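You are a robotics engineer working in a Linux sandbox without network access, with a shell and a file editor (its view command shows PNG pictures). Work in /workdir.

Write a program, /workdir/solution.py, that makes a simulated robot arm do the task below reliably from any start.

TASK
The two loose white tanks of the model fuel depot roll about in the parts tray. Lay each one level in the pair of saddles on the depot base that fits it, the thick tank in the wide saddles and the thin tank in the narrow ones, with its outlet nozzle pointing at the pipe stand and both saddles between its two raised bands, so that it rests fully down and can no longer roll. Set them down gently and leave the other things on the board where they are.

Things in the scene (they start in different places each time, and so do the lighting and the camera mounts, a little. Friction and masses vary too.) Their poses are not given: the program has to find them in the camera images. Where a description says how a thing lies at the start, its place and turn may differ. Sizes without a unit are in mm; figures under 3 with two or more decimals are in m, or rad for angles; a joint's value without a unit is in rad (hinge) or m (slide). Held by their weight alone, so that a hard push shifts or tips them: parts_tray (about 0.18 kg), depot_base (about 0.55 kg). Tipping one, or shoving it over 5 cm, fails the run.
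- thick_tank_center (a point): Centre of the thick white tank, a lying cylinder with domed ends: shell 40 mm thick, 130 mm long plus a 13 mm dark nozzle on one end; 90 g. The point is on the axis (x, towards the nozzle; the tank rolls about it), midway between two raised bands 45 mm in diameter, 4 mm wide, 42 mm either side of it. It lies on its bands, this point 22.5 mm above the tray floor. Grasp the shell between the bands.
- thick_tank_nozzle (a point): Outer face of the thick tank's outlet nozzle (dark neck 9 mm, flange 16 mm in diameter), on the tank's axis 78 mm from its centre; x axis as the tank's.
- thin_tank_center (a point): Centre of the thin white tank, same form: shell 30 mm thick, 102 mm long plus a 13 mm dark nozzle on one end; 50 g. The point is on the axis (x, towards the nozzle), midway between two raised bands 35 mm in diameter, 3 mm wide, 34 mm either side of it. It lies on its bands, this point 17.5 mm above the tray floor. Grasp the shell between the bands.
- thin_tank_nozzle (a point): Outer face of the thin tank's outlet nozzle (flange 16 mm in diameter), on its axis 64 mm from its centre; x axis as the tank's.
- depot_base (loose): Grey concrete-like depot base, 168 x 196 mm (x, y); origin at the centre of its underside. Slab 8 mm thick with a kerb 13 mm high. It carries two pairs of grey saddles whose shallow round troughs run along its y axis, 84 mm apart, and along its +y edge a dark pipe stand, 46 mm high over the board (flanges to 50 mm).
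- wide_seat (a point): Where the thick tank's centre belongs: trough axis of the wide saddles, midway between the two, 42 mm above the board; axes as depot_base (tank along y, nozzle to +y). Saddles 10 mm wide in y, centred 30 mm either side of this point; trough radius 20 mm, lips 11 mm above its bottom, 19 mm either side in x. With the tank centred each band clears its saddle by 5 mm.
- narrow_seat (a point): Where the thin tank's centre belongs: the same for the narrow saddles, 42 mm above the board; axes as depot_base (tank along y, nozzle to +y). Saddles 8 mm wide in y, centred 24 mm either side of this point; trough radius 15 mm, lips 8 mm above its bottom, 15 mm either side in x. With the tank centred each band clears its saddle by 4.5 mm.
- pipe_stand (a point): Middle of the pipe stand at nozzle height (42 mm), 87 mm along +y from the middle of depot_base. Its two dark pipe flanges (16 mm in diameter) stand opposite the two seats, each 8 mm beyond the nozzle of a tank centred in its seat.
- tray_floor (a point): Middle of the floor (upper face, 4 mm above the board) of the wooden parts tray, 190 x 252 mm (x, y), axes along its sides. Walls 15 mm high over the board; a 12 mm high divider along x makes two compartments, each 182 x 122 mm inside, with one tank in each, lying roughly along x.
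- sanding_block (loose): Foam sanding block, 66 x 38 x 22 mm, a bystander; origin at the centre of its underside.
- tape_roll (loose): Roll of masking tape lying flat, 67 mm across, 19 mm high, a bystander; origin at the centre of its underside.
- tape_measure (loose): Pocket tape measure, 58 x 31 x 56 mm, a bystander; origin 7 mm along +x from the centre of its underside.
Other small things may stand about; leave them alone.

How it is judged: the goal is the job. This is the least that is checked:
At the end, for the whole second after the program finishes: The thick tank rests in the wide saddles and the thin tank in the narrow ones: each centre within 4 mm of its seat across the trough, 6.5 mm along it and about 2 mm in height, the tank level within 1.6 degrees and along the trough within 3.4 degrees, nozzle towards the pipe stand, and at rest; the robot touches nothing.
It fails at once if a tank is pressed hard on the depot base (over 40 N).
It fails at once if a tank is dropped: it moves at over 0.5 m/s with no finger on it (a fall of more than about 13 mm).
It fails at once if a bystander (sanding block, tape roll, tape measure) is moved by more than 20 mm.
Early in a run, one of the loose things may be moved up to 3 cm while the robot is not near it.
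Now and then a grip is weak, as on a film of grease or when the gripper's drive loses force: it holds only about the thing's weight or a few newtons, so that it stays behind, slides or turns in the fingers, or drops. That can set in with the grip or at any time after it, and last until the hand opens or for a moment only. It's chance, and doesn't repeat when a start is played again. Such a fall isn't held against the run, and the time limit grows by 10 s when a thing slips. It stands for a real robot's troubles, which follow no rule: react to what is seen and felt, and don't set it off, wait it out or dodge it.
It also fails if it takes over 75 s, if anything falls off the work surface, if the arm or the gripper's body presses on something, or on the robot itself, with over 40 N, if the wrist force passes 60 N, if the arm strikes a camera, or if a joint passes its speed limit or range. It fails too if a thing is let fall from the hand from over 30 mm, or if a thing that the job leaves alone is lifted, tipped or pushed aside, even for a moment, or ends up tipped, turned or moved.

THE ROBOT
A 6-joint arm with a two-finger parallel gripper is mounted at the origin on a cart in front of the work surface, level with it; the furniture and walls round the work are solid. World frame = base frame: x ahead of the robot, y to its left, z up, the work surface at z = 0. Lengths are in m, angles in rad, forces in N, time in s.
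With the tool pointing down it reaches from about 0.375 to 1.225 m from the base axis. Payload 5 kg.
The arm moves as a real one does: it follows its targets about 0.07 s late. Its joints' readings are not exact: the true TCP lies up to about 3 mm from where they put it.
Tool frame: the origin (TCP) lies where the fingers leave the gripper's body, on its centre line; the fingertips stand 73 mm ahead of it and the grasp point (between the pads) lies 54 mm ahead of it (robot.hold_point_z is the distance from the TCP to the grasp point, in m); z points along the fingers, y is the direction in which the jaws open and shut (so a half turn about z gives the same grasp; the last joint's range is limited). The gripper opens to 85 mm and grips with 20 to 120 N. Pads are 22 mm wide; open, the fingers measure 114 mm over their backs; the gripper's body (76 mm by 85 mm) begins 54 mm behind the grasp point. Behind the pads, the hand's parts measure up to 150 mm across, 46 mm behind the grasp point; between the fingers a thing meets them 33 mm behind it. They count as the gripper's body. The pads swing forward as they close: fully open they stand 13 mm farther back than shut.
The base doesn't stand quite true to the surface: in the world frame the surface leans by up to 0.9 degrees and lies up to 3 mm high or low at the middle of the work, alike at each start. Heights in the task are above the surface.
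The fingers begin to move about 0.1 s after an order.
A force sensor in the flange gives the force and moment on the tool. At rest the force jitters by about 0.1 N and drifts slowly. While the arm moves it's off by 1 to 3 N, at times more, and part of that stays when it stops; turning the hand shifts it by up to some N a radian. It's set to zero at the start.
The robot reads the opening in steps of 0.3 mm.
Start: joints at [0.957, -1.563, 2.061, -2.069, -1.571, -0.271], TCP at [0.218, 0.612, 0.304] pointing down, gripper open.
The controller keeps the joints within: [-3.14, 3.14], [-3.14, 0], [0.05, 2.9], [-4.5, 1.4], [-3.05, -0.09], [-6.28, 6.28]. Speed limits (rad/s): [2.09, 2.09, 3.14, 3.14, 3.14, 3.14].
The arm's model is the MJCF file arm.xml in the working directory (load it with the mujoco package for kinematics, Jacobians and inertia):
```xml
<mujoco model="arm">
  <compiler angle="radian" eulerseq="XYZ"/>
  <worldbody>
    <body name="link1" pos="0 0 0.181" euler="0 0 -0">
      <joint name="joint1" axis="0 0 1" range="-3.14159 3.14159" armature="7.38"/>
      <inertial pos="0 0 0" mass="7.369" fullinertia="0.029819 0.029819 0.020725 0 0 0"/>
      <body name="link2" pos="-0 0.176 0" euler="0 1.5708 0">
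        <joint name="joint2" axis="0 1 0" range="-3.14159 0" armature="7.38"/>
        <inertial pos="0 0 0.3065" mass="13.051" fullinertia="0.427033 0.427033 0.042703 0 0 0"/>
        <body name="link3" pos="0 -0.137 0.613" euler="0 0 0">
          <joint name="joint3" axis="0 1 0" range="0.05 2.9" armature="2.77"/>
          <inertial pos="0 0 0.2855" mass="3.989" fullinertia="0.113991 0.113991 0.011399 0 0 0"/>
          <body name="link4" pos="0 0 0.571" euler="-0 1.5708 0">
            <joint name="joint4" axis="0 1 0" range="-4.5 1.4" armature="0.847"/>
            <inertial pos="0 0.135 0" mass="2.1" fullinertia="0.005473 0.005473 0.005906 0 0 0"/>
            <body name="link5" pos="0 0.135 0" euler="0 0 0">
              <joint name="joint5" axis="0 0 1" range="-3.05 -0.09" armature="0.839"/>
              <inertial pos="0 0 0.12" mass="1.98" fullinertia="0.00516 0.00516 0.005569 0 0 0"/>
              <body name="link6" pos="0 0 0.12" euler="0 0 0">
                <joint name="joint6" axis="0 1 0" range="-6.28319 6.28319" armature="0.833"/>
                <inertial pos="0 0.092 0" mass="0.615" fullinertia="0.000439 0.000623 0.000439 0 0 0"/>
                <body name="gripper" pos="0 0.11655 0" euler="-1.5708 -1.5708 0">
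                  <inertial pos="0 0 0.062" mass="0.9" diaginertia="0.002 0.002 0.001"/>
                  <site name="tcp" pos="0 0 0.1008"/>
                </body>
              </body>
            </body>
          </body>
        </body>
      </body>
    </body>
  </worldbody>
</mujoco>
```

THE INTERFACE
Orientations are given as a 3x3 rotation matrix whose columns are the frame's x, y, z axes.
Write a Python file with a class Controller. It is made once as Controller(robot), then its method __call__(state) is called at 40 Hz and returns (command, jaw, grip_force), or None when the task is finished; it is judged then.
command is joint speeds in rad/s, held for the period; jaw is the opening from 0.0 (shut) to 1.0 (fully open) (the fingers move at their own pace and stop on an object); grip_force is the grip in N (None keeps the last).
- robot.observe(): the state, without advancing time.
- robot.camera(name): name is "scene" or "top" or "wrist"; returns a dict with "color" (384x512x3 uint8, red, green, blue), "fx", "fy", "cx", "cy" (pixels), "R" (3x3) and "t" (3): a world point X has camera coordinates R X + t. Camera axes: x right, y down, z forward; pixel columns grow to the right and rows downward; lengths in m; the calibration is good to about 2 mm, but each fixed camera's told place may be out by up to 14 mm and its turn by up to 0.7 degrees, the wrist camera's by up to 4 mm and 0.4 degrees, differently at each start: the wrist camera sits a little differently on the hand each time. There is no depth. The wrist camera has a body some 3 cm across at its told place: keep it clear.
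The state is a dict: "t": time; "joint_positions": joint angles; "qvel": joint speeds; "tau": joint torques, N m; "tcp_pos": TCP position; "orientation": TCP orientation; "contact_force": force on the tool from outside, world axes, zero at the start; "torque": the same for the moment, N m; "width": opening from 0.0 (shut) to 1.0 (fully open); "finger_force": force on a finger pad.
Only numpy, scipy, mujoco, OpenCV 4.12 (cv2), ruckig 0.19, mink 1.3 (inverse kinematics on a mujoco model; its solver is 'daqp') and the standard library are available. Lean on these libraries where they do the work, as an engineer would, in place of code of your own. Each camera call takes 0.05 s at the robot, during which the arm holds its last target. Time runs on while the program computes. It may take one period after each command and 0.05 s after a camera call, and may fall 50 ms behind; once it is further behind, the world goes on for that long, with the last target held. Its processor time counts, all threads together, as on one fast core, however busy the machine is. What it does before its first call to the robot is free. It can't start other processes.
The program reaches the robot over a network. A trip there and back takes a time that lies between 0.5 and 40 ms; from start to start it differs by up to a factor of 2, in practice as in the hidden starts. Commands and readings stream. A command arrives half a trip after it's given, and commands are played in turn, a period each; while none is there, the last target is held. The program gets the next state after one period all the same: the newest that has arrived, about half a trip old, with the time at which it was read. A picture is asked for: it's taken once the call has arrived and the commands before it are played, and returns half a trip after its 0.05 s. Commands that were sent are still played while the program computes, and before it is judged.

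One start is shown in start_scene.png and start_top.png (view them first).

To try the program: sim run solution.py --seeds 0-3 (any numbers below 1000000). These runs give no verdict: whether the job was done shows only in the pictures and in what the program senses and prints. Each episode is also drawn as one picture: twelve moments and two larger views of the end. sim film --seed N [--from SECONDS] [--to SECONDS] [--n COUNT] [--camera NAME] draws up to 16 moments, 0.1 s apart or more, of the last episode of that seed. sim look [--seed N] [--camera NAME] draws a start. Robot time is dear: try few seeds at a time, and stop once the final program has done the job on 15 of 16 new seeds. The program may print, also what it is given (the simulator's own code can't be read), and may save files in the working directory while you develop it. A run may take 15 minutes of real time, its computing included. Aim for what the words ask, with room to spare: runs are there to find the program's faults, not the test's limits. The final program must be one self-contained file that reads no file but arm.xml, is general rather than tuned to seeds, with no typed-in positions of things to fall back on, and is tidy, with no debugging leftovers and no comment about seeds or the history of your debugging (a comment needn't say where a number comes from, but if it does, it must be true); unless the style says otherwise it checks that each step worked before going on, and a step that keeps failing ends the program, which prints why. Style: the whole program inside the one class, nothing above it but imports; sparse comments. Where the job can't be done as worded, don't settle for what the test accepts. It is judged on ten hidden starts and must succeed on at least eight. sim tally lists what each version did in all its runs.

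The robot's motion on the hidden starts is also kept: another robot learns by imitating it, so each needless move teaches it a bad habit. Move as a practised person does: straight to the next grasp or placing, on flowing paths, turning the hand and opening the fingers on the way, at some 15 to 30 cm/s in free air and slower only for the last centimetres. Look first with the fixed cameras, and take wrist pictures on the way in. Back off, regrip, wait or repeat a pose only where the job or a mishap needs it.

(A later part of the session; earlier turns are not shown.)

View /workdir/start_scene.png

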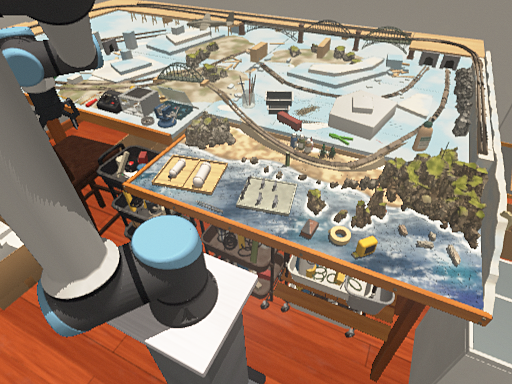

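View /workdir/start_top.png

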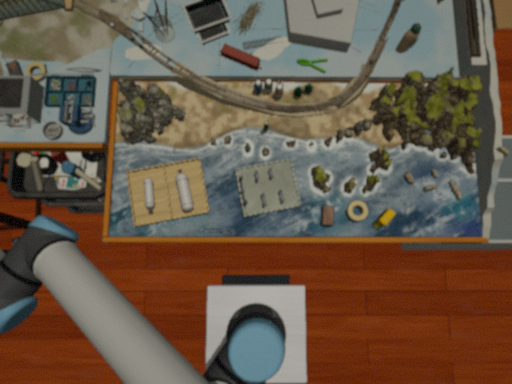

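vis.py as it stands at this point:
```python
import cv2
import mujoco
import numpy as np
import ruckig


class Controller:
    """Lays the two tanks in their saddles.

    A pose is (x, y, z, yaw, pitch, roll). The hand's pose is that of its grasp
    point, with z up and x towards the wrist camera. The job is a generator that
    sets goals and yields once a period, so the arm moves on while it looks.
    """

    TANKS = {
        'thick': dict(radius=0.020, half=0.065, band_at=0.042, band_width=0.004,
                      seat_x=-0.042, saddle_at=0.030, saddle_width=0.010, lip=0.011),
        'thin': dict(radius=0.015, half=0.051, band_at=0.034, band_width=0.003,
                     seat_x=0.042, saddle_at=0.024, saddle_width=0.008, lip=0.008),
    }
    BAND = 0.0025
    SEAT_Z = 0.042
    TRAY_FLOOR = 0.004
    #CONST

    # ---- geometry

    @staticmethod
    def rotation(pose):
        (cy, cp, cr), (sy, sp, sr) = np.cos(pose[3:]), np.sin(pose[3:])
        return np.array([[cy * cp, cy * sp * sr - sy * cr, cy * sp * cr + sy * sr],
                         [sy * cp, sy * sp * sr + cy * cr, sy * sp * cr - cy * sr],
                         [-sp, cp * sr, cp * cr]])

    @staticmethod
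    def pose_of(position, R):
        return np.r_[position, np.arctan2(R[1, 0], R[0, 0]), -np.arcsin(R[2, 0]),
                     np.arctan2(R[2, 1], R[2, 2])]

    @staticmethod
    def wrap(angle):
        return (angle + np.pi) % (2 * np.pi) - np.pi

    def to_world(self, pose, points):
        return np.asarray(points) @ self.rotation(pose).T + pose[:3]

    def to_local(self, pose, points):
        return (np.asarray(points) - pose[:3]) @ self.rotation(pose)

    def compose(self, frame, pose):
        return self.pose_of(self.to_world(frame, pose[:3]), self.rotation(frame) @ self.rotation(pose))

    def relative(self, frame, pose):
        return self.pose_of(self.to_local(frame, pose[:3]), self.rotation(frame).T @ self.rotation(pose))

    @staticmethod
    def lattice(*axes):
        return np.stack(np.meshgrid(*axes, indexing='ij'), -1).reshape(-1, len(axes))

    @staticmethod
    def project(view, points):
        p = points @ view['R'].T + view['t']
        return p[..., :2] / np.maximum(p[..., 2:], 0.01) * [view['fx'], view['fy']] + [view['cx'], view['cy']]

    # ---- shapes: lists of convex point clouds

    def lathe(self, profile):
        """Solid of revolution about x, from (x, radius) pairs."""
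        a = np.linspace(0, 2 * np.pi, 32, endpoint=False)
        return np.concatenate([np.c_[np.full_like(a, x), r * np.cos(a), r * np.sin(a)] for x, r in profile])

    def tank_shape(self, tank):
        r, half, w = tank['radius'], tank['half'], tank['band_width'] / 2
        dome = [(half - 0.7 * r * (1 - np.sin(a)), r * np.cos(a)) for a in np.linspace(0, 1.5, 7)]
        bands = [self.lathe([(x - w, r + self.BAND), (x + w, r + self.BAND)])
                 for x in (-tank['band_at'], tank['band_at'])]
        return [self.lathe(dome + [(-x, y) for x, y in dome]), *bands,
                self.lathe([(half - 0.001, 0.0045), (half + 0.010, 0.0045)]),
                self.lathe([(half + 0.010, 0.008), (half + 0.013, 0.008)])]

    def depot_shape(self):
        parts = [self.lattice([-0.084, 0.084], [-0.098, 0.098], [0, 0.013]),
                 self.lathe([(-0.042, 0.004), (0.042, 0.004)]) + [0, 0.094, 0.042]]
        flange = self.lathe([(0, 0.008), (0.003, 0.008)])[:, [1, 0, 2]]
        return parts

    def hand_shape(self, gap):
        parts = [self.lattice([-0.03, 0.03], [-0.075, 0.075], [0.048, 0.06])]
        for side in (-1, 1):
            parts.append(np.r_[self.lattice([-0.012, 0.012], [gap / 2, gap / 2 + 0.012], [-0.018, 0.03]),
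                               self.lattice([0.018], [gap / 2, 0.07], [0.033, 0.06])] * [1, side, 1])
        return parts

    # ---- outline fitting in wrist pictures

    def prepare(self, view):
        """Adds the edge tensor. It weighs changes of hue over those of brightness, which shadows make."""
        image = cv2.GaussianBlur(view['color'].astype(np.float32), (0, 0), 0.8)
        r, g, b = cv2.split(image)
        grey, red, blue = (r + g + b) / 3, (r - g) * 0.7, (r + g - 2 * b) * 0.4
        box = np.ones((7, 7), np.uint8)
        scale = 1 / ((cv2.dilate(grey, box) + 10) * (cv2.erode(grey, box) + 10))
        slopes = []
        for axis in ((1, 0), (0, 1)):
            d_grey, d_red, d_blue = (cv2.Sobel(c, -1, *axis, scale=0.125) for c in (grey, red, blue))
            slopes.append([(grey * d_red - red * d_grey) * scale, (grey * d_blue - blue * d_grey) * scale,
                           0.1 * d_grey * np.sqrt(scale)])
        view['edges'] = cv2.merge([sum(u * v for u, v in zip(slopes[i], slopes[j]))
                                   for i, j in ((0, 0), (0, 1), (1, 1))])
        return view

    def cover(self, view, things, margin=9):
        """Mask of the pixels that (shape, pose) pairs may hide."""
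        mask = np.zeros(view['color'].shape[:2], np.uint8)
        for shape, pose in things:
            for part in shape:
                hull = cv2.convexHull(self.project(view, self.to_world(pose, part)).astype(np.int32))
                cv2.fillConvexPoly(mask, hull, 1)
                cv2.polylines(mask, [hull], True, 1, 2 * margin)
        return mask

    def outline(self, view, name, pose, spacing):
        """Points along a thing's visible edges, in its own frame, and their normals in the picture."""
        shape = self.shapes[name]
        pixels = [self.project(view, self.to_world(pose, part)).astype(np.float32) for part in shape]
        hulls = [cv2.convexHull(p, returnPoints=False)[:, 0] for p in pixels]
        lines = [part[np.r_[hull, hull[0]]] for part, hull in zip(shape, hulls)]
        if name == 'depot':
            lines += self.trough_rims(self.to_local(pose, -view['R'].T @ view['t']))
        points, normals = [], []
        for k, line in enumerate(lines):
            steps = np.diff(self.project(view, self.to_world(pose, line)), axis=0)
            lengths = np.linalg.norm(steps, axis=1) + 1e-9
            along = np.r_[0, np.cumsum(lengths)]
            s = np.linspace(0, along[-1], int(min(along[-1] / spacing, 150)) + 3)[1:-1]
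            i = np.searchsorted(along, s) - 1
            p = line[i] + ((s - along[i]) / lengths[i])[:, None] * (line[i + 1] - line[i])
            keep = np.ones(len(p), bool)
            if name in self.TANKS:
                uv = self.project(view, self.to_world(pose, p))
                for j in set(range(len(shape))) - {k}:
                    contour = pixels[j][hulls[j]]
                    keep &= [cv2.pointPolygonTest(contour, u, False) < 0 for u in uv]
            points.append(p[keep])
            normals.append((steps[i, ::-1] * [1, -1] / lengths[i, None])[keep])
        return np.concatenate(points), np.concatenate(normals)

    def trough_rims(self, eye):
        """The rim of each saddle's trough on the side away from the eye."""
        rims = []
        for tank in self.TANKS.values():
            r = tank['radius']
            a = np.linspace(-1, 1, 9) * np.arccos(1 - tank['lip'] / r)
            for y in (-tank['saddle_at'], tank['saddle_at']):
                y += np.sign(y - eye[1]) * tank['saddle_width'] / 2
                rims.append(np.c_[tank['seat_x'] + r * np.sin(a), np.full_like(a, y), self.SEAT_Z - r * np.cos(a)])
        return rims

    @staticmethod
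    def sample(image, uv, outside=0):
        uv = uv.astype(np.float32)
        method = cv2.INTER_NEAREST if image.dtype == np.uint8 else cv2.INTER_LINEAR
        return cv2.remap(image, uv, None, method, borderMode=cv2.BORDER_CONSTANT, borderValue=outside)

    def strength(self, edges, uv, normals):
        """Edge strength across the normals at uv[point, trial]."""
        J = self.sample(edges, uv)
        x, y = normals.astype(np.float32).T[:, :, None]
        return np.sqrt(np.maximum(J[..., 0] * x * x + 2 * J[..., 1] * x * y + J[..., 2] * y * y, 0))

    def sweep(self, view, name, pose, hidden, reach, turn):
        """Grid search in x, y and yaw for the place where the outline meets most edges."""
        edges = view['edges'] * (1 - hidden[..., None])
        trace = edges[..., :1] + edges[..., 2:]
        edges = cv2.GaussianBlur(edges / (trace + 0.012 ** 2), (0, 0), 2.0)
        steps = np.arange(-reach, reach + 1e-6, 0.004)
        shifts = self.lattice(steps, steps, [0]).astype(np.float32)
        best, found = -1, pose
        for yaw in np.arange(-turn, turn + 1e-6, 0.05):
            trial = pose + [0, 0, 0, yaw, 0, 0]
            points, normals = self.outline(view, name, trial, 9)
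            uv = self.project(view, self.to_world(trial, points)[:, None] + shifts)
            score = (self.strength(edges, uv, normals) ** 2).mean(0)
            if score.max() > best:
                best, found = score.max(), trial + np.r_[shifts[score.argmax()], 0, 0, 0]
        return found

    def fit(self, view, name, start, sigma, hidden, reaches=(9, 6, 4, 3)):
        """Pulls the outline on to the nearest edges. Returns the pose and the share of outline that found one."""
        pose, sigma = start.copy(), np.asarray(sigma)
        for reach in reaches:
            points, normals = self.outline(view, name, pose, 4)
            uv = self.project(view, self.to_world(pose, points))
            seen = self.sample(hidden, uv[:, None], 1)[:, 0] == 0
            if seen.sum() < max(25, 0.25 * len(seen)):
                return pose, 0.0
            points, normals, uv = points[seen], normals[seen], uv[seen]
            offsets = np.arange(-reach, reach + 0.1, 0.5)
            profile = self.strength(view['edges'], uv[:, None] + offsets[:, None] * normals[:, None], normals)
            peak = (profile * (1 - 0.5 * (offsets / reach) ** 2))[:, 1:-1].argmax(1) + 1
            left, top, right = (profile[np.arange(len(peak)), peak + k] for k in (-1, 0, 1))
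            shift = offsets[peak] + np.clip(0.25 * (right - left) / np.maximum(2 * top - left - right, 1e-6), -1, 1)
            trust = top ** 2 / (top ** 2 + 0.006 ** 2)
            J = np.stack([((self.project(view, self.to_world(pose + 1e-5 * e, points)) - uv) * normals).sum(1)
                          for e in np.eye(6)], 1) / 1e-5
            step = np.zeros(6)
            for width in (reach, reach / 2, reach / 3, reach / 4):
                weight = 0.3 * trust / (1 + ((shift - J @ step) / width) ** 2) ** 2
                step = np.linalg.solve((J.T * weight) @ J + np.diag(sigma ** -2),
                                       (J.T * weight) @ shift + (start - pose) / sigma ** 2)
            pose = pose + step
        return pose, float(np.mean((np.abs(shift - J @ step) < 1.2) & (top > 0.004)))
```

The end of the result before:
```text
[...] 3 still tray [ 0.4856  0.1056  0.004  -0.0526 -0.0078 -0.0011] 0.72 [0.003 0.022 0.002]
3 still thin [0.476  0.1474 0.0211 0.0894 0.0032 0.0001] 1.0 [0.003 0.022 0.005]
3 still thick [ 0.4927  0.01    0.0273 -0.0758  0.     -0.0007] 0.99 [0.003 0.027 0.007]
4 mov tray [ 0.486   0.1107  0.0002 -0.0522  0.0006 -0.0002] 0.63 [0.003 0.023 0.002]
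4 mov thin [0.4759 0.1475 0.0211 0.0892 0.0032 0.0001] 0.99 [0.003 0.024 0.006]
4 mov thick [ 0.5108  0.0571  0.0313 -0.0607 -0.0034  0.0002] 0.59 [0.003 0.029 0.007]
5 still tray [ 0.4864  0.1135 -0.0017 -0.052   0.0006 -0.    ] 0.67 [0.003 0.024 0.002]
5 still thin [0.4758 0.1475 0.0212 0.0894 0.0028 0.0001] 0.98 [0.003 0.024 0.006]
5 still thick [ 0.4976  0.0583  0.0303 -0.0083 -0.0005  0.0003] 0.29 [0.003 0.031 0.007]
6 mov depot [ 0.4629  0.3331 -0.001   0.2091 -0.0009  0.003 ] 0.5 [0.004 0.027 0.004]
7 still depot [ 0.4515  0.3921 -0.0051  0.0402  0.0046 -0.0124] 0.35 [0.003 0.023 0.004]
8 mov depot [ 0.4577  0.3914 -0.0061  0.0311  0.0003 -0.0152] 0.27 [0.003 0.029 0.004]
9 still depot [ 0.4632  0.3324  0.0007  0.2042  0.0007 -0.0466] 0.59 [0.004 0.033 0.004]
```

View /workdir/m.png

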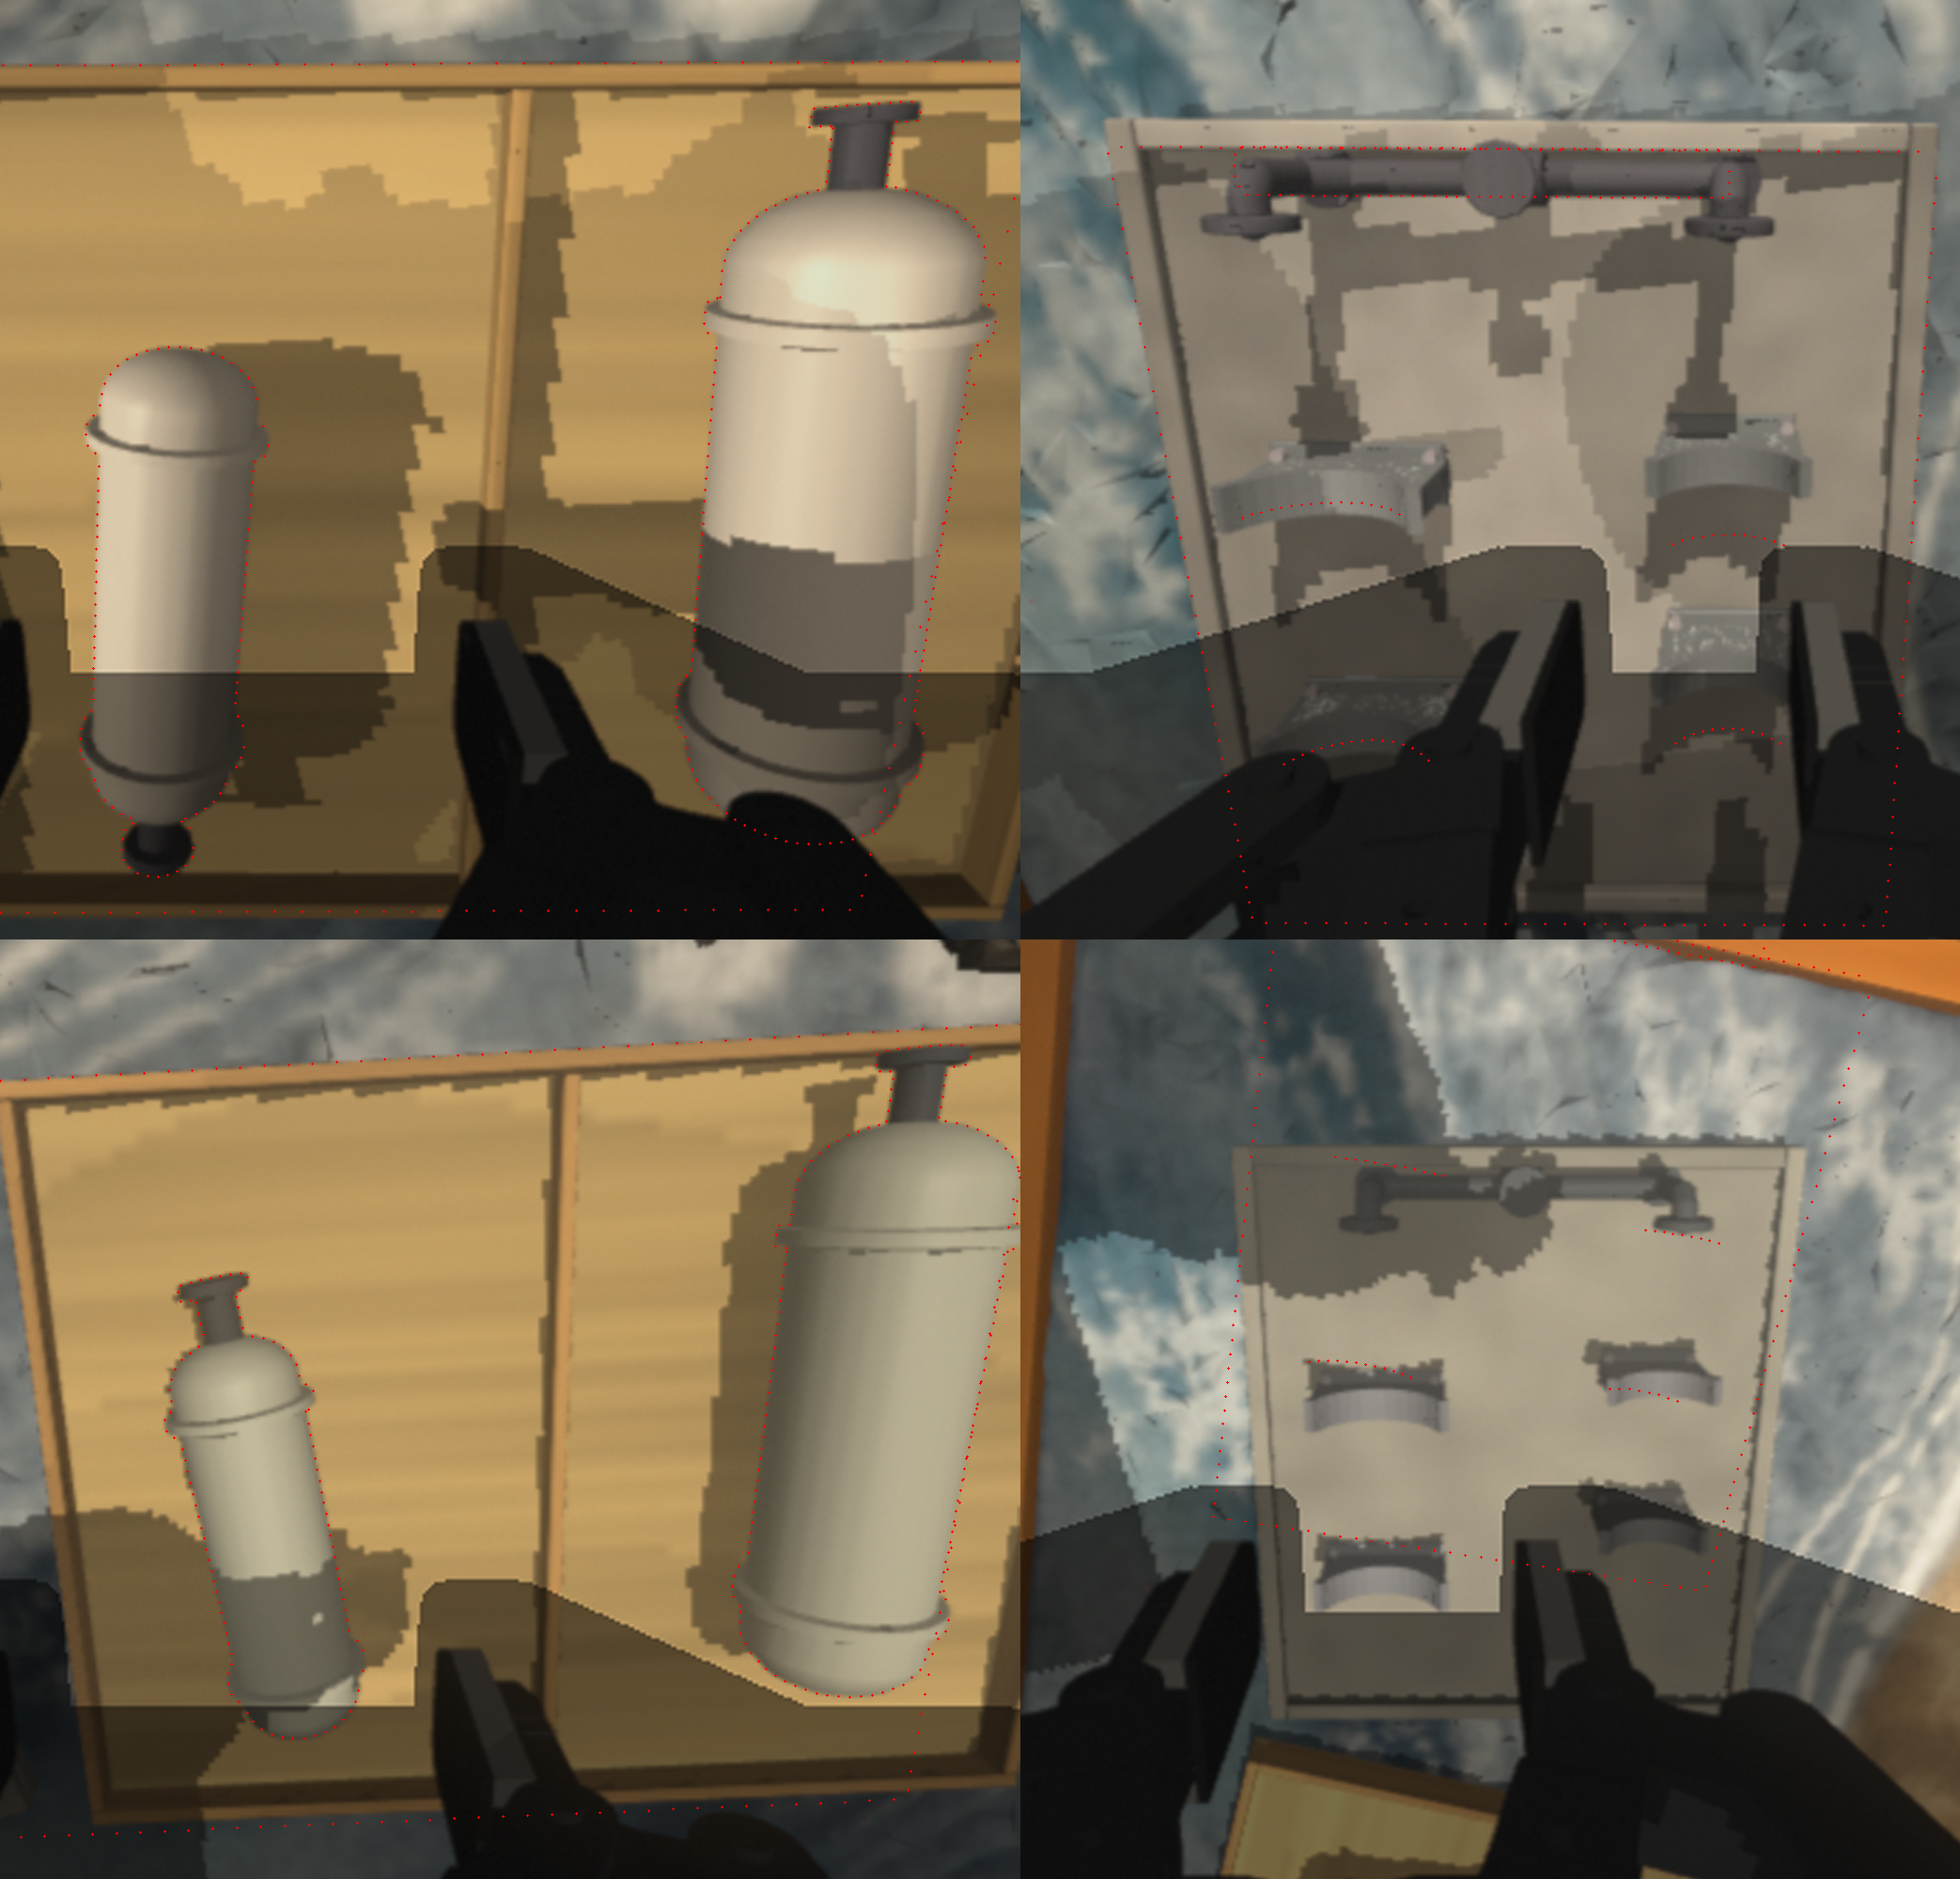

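```bash
cd /workdir; python - <<'E'
s=open('vis.py').read()
a=s.index("    def depot_shape"); b=s.index("    # ---- outline fitting")
s=s[:a]+'''    def depot_shape(self):
        flange = self.lathe([(0, 0.008), (0.003, 0.008)])[:, [1, 0, 2]]
        return [self.lattice([-0.084, 0.084], [-0.098, 0.098], [0, 0.013]),
                self.lathe([(-0.045, 0.004), (0.045, 0.004)]) + [0, 0.087, self.SEAT_Z],
                *(flange + [t['seat_x'], t['half'] + 0.021, self.SEAT_Z] for t in self.TANKS.values())]

    def hand_shape(self, gap):
        tip = -0.019 + 0.013 * (gap / 0.085) ** 2
        parts = [self.lattice([-0.03, 0.008], [-0.075, 0.075], [0.04, 0.06])]
        for side in (-1, 1):
            parts.append(self.lattice([-0.011, 0.011], [gap / 2, gap / 2 + 0.012], [tip, 0.04]) * [1, side, 1])
            parts.append(self.lattice([-0.011, 0.016], [gap / 2, gap / 2 + 0.035], [tip + 0.04, 0.05]) * [1, side, 1])
        return parts

'''+s[b:]
a=s.index("        edges = view['edges'] * (1"); b=s.index("        steps = np.arange(-reach")
s=s[:a]+'''        xx, xy, yy = cv2.split(view['edges'])
        gain = (1 - hidden) / (xx + yy + 1.5 * cv2.blur(xx + yy, (11, 11)) + 0.004 ** 2)
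        field = cv2.GaussianBlur(cv2.merge([(xx - yy) * gain, 2 * xy * gain]), (0, 0), 2.0)
'''+s[b:]
s=s.replace("score = (self.strength(edges, uv, normals) ** 2).mean(0)","""nx, ny = normals.T
            score = np.einsum('psk,kp->s', self.sample(field, uv), [nx * nx - ny * ny, 2 * nx * ny]) / len(points)""")
open('vis.py','w').write(s)
E
python t1.py; python -c "
import cv2,numpy as np
r=lambda a:cv2.imread('d/o_'+a+'.png')
cv2.imwrite('m.png',np.vstack([np.hstack([r('0.028_7')[200:1150,300:1300],r('0.028_9')[200:1150,:1000]]),np.hstack([r('0.088_9')[200:,100:1100],r('0.088_7')[200:1152,300:1300]])]))"
```

View /workdir/m.png

```text
1 still tray [ 0.4834  0.0373  0.0021 -0.2054  0.0037 -0.0101] 1.0 [0.009 0.016 0.003]
1 still thin [ 0.4912  0.1053  0.0233  2.8488  0.0001 -0.0002] 0.99 [0.009 0.019 0.005]
1 still thick [ 0.4806 -0.0217  0.0297 -0.1515  0.0006  0.0001] 1.0 [0.009 0.022 0.005]
2 mov tray [ 0.4832  0.0379  0.0027 -0.2051  0.0041 -0.0051] 1.0 [0.005 0.017 0.002]
2 mov thin [ 0.491   0.106   0.0239  2.8478 -0.0002  0.    ] 0.98 [0.005 0.021 0.006]
2 mov thick [ 0.4805 -0.0207  0.0309 -0.1512  0.0005 -0.    ] 1.0 [0.005 0.023 0.006]
3 still tray [ 0.483   0.0379  0.0031 -0.2044  0.0056 -0.0002] 1.0 [0.004 0.019 0.002]
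3 still thin [ 0.491   0.1062  0.0243  2.8483 -0.0003  0.0001] 0.99 [0.004 0.02  0.005]
3 still thick [ 0.4804 -0.0206  0.0303 -0.1506  0.0011 -0.    ] 1.0 [0.004 0.025 0.006]
4 mov tray [ 0.4829  0.0379  0.0032 -0.2046  0.003  -0.0004] 1.0 [0.004 0.021 0.002]
4 mov thin [ 0.491   0.1063  0.0246  2.848  -0.0029 -0.    ] 0.99 [0.004 0.022 0.006]
4 mov thick [ 0.4803 -0.0206  0.0301 -0.1496  0.0014  0.0001] 0.99 [0.004 0.029 0.007]
5 still tray [ 0.4822  0.0323 -0.0028 -0.2046  0.0018 -0.0002] 0.97 [0.004 0.021 0.002]
5 still thin [ 0.4909  0.1064  0.0246  2.848  -0.0024  0.    ] 1.0 [0.004 0.023 0.006]
5 still thick [ 0.4802 -0.0204  0.0304 -0.1497  0.0016 -0.0002] 0.99 [0.004 0.029 0.007]
6 mov depot [ 0.4789  0.3008  0.0016 -0.1097  0.0011 -0.0132] 0.54 [0.004 0.029 0.005]
7 still depot [ 0.4804  0.3064  0.002  -0.1095  0.0005 -0.0187] 0.72 [0.004 0.025 0.005]
8 mov depot [ 0.4744  0.3071 -0.0091 -0.1091  0.0017 -0.015 ] 0.72 [0.004 0.031 0.005]
9 still depot [ 0.4792  0.2987  0.0018 -0.0988  0.0043 -0.0108] 0.45 [0.004 0.035 0.005]
1 still tray [ 0.4831  0.0737 -0.0005 -0.0532  0.0063 -0.0027] 1.0 [0.003 0.016 0.002]
1 still thin [0.4748 0.1465 0.0212 0.0866 0.002  0.0001] 1.0 [0.003 0.019 0.006]
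1 still thick [ 0.4915  0.0089  0.027  -0.078   0.0004 -0.0002] 1.0 [0.003 0.022 0.006]
2 mov tray [ 0.4856  0.1057  0.0008 -0.053  -0.0105 -0.0025] 0.75 [0.004 0.02  0.002]
2 mov thin [ 0.4756  0.1472  0.0212  0.0895  0.003  -0.    ] 1.0 [0.004 0.022 0.006]
2 mov thick [ 0.4924  0.0097  0.0271 -0.0772  0.0006 -0.0001] 1.0 [0.004 0.025 0.007]
3 still tray [ 0.4858  0.1042  0.0015 -0.053  -0.0171 -0.0044] 0.72 [0.004 0.022 0.002]
3 still thin [0.4761 0.1474 0.0216 0.0893 0.0039 0.0001] 1.0 [0.004 0.024 0.006]
3 still thick [ 0.4927  0.01    0.0273 -0.0758  0.     -0.0007] 0.99 [0.004 0.026 0.007]
4 mov tray [ 0.4806  0.0689 -0.0034 -0.0527  0.0017 -0.0001] 1.0 [0.004 0.023 0.002]
4 mov thin [0.4759 0.1474 0.0216 0.0897 0.0048 0.    ] 1.0 [0.004 0.023 0.006]
4 mov thick [ 0.4925  0.01    0.0273 -0.0764 -0.0008  0.0005] 1.0 [0.004 0.03  0.007]
5 still tray [ 0.4805  0.0688 -0.0031 -0.0528  0.0021 -0.0003] 1.0 [0.004 0.024 0.002]
5 still thin [ 0.4759  0.1474  0.0217  0.0895  0.0056 -0.0002] 0.99 [0.004 0.025 0.006]
5 still thick [ 0.4924  0.0101  0.0274 -0.0763 -0.0002 -0.    ] 1.0 [0.004 0.031 0.008]
6 mov depot [ 0.4629  0.3334 -0.0011  0.2092  0.0037 -0.0078] 0.49 [0.004 0.032 0.005]
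7 still depot [ 0.4638  0.3328 -0.001   0.203  -0.003  -0.0203] 0.57 [0.004 0.027 0.005]
8 mov depot [ 0.4635  0.3319 -0.0008  0.2029 -0.0042 -0.029 ] 0.59 [0.004 0.034 0.005]
9 still depot [ 0.4632  0.3319 -0.      0.2023 -0.004  -0.0367] 0.52 [0.004 0.035 0.005]
```

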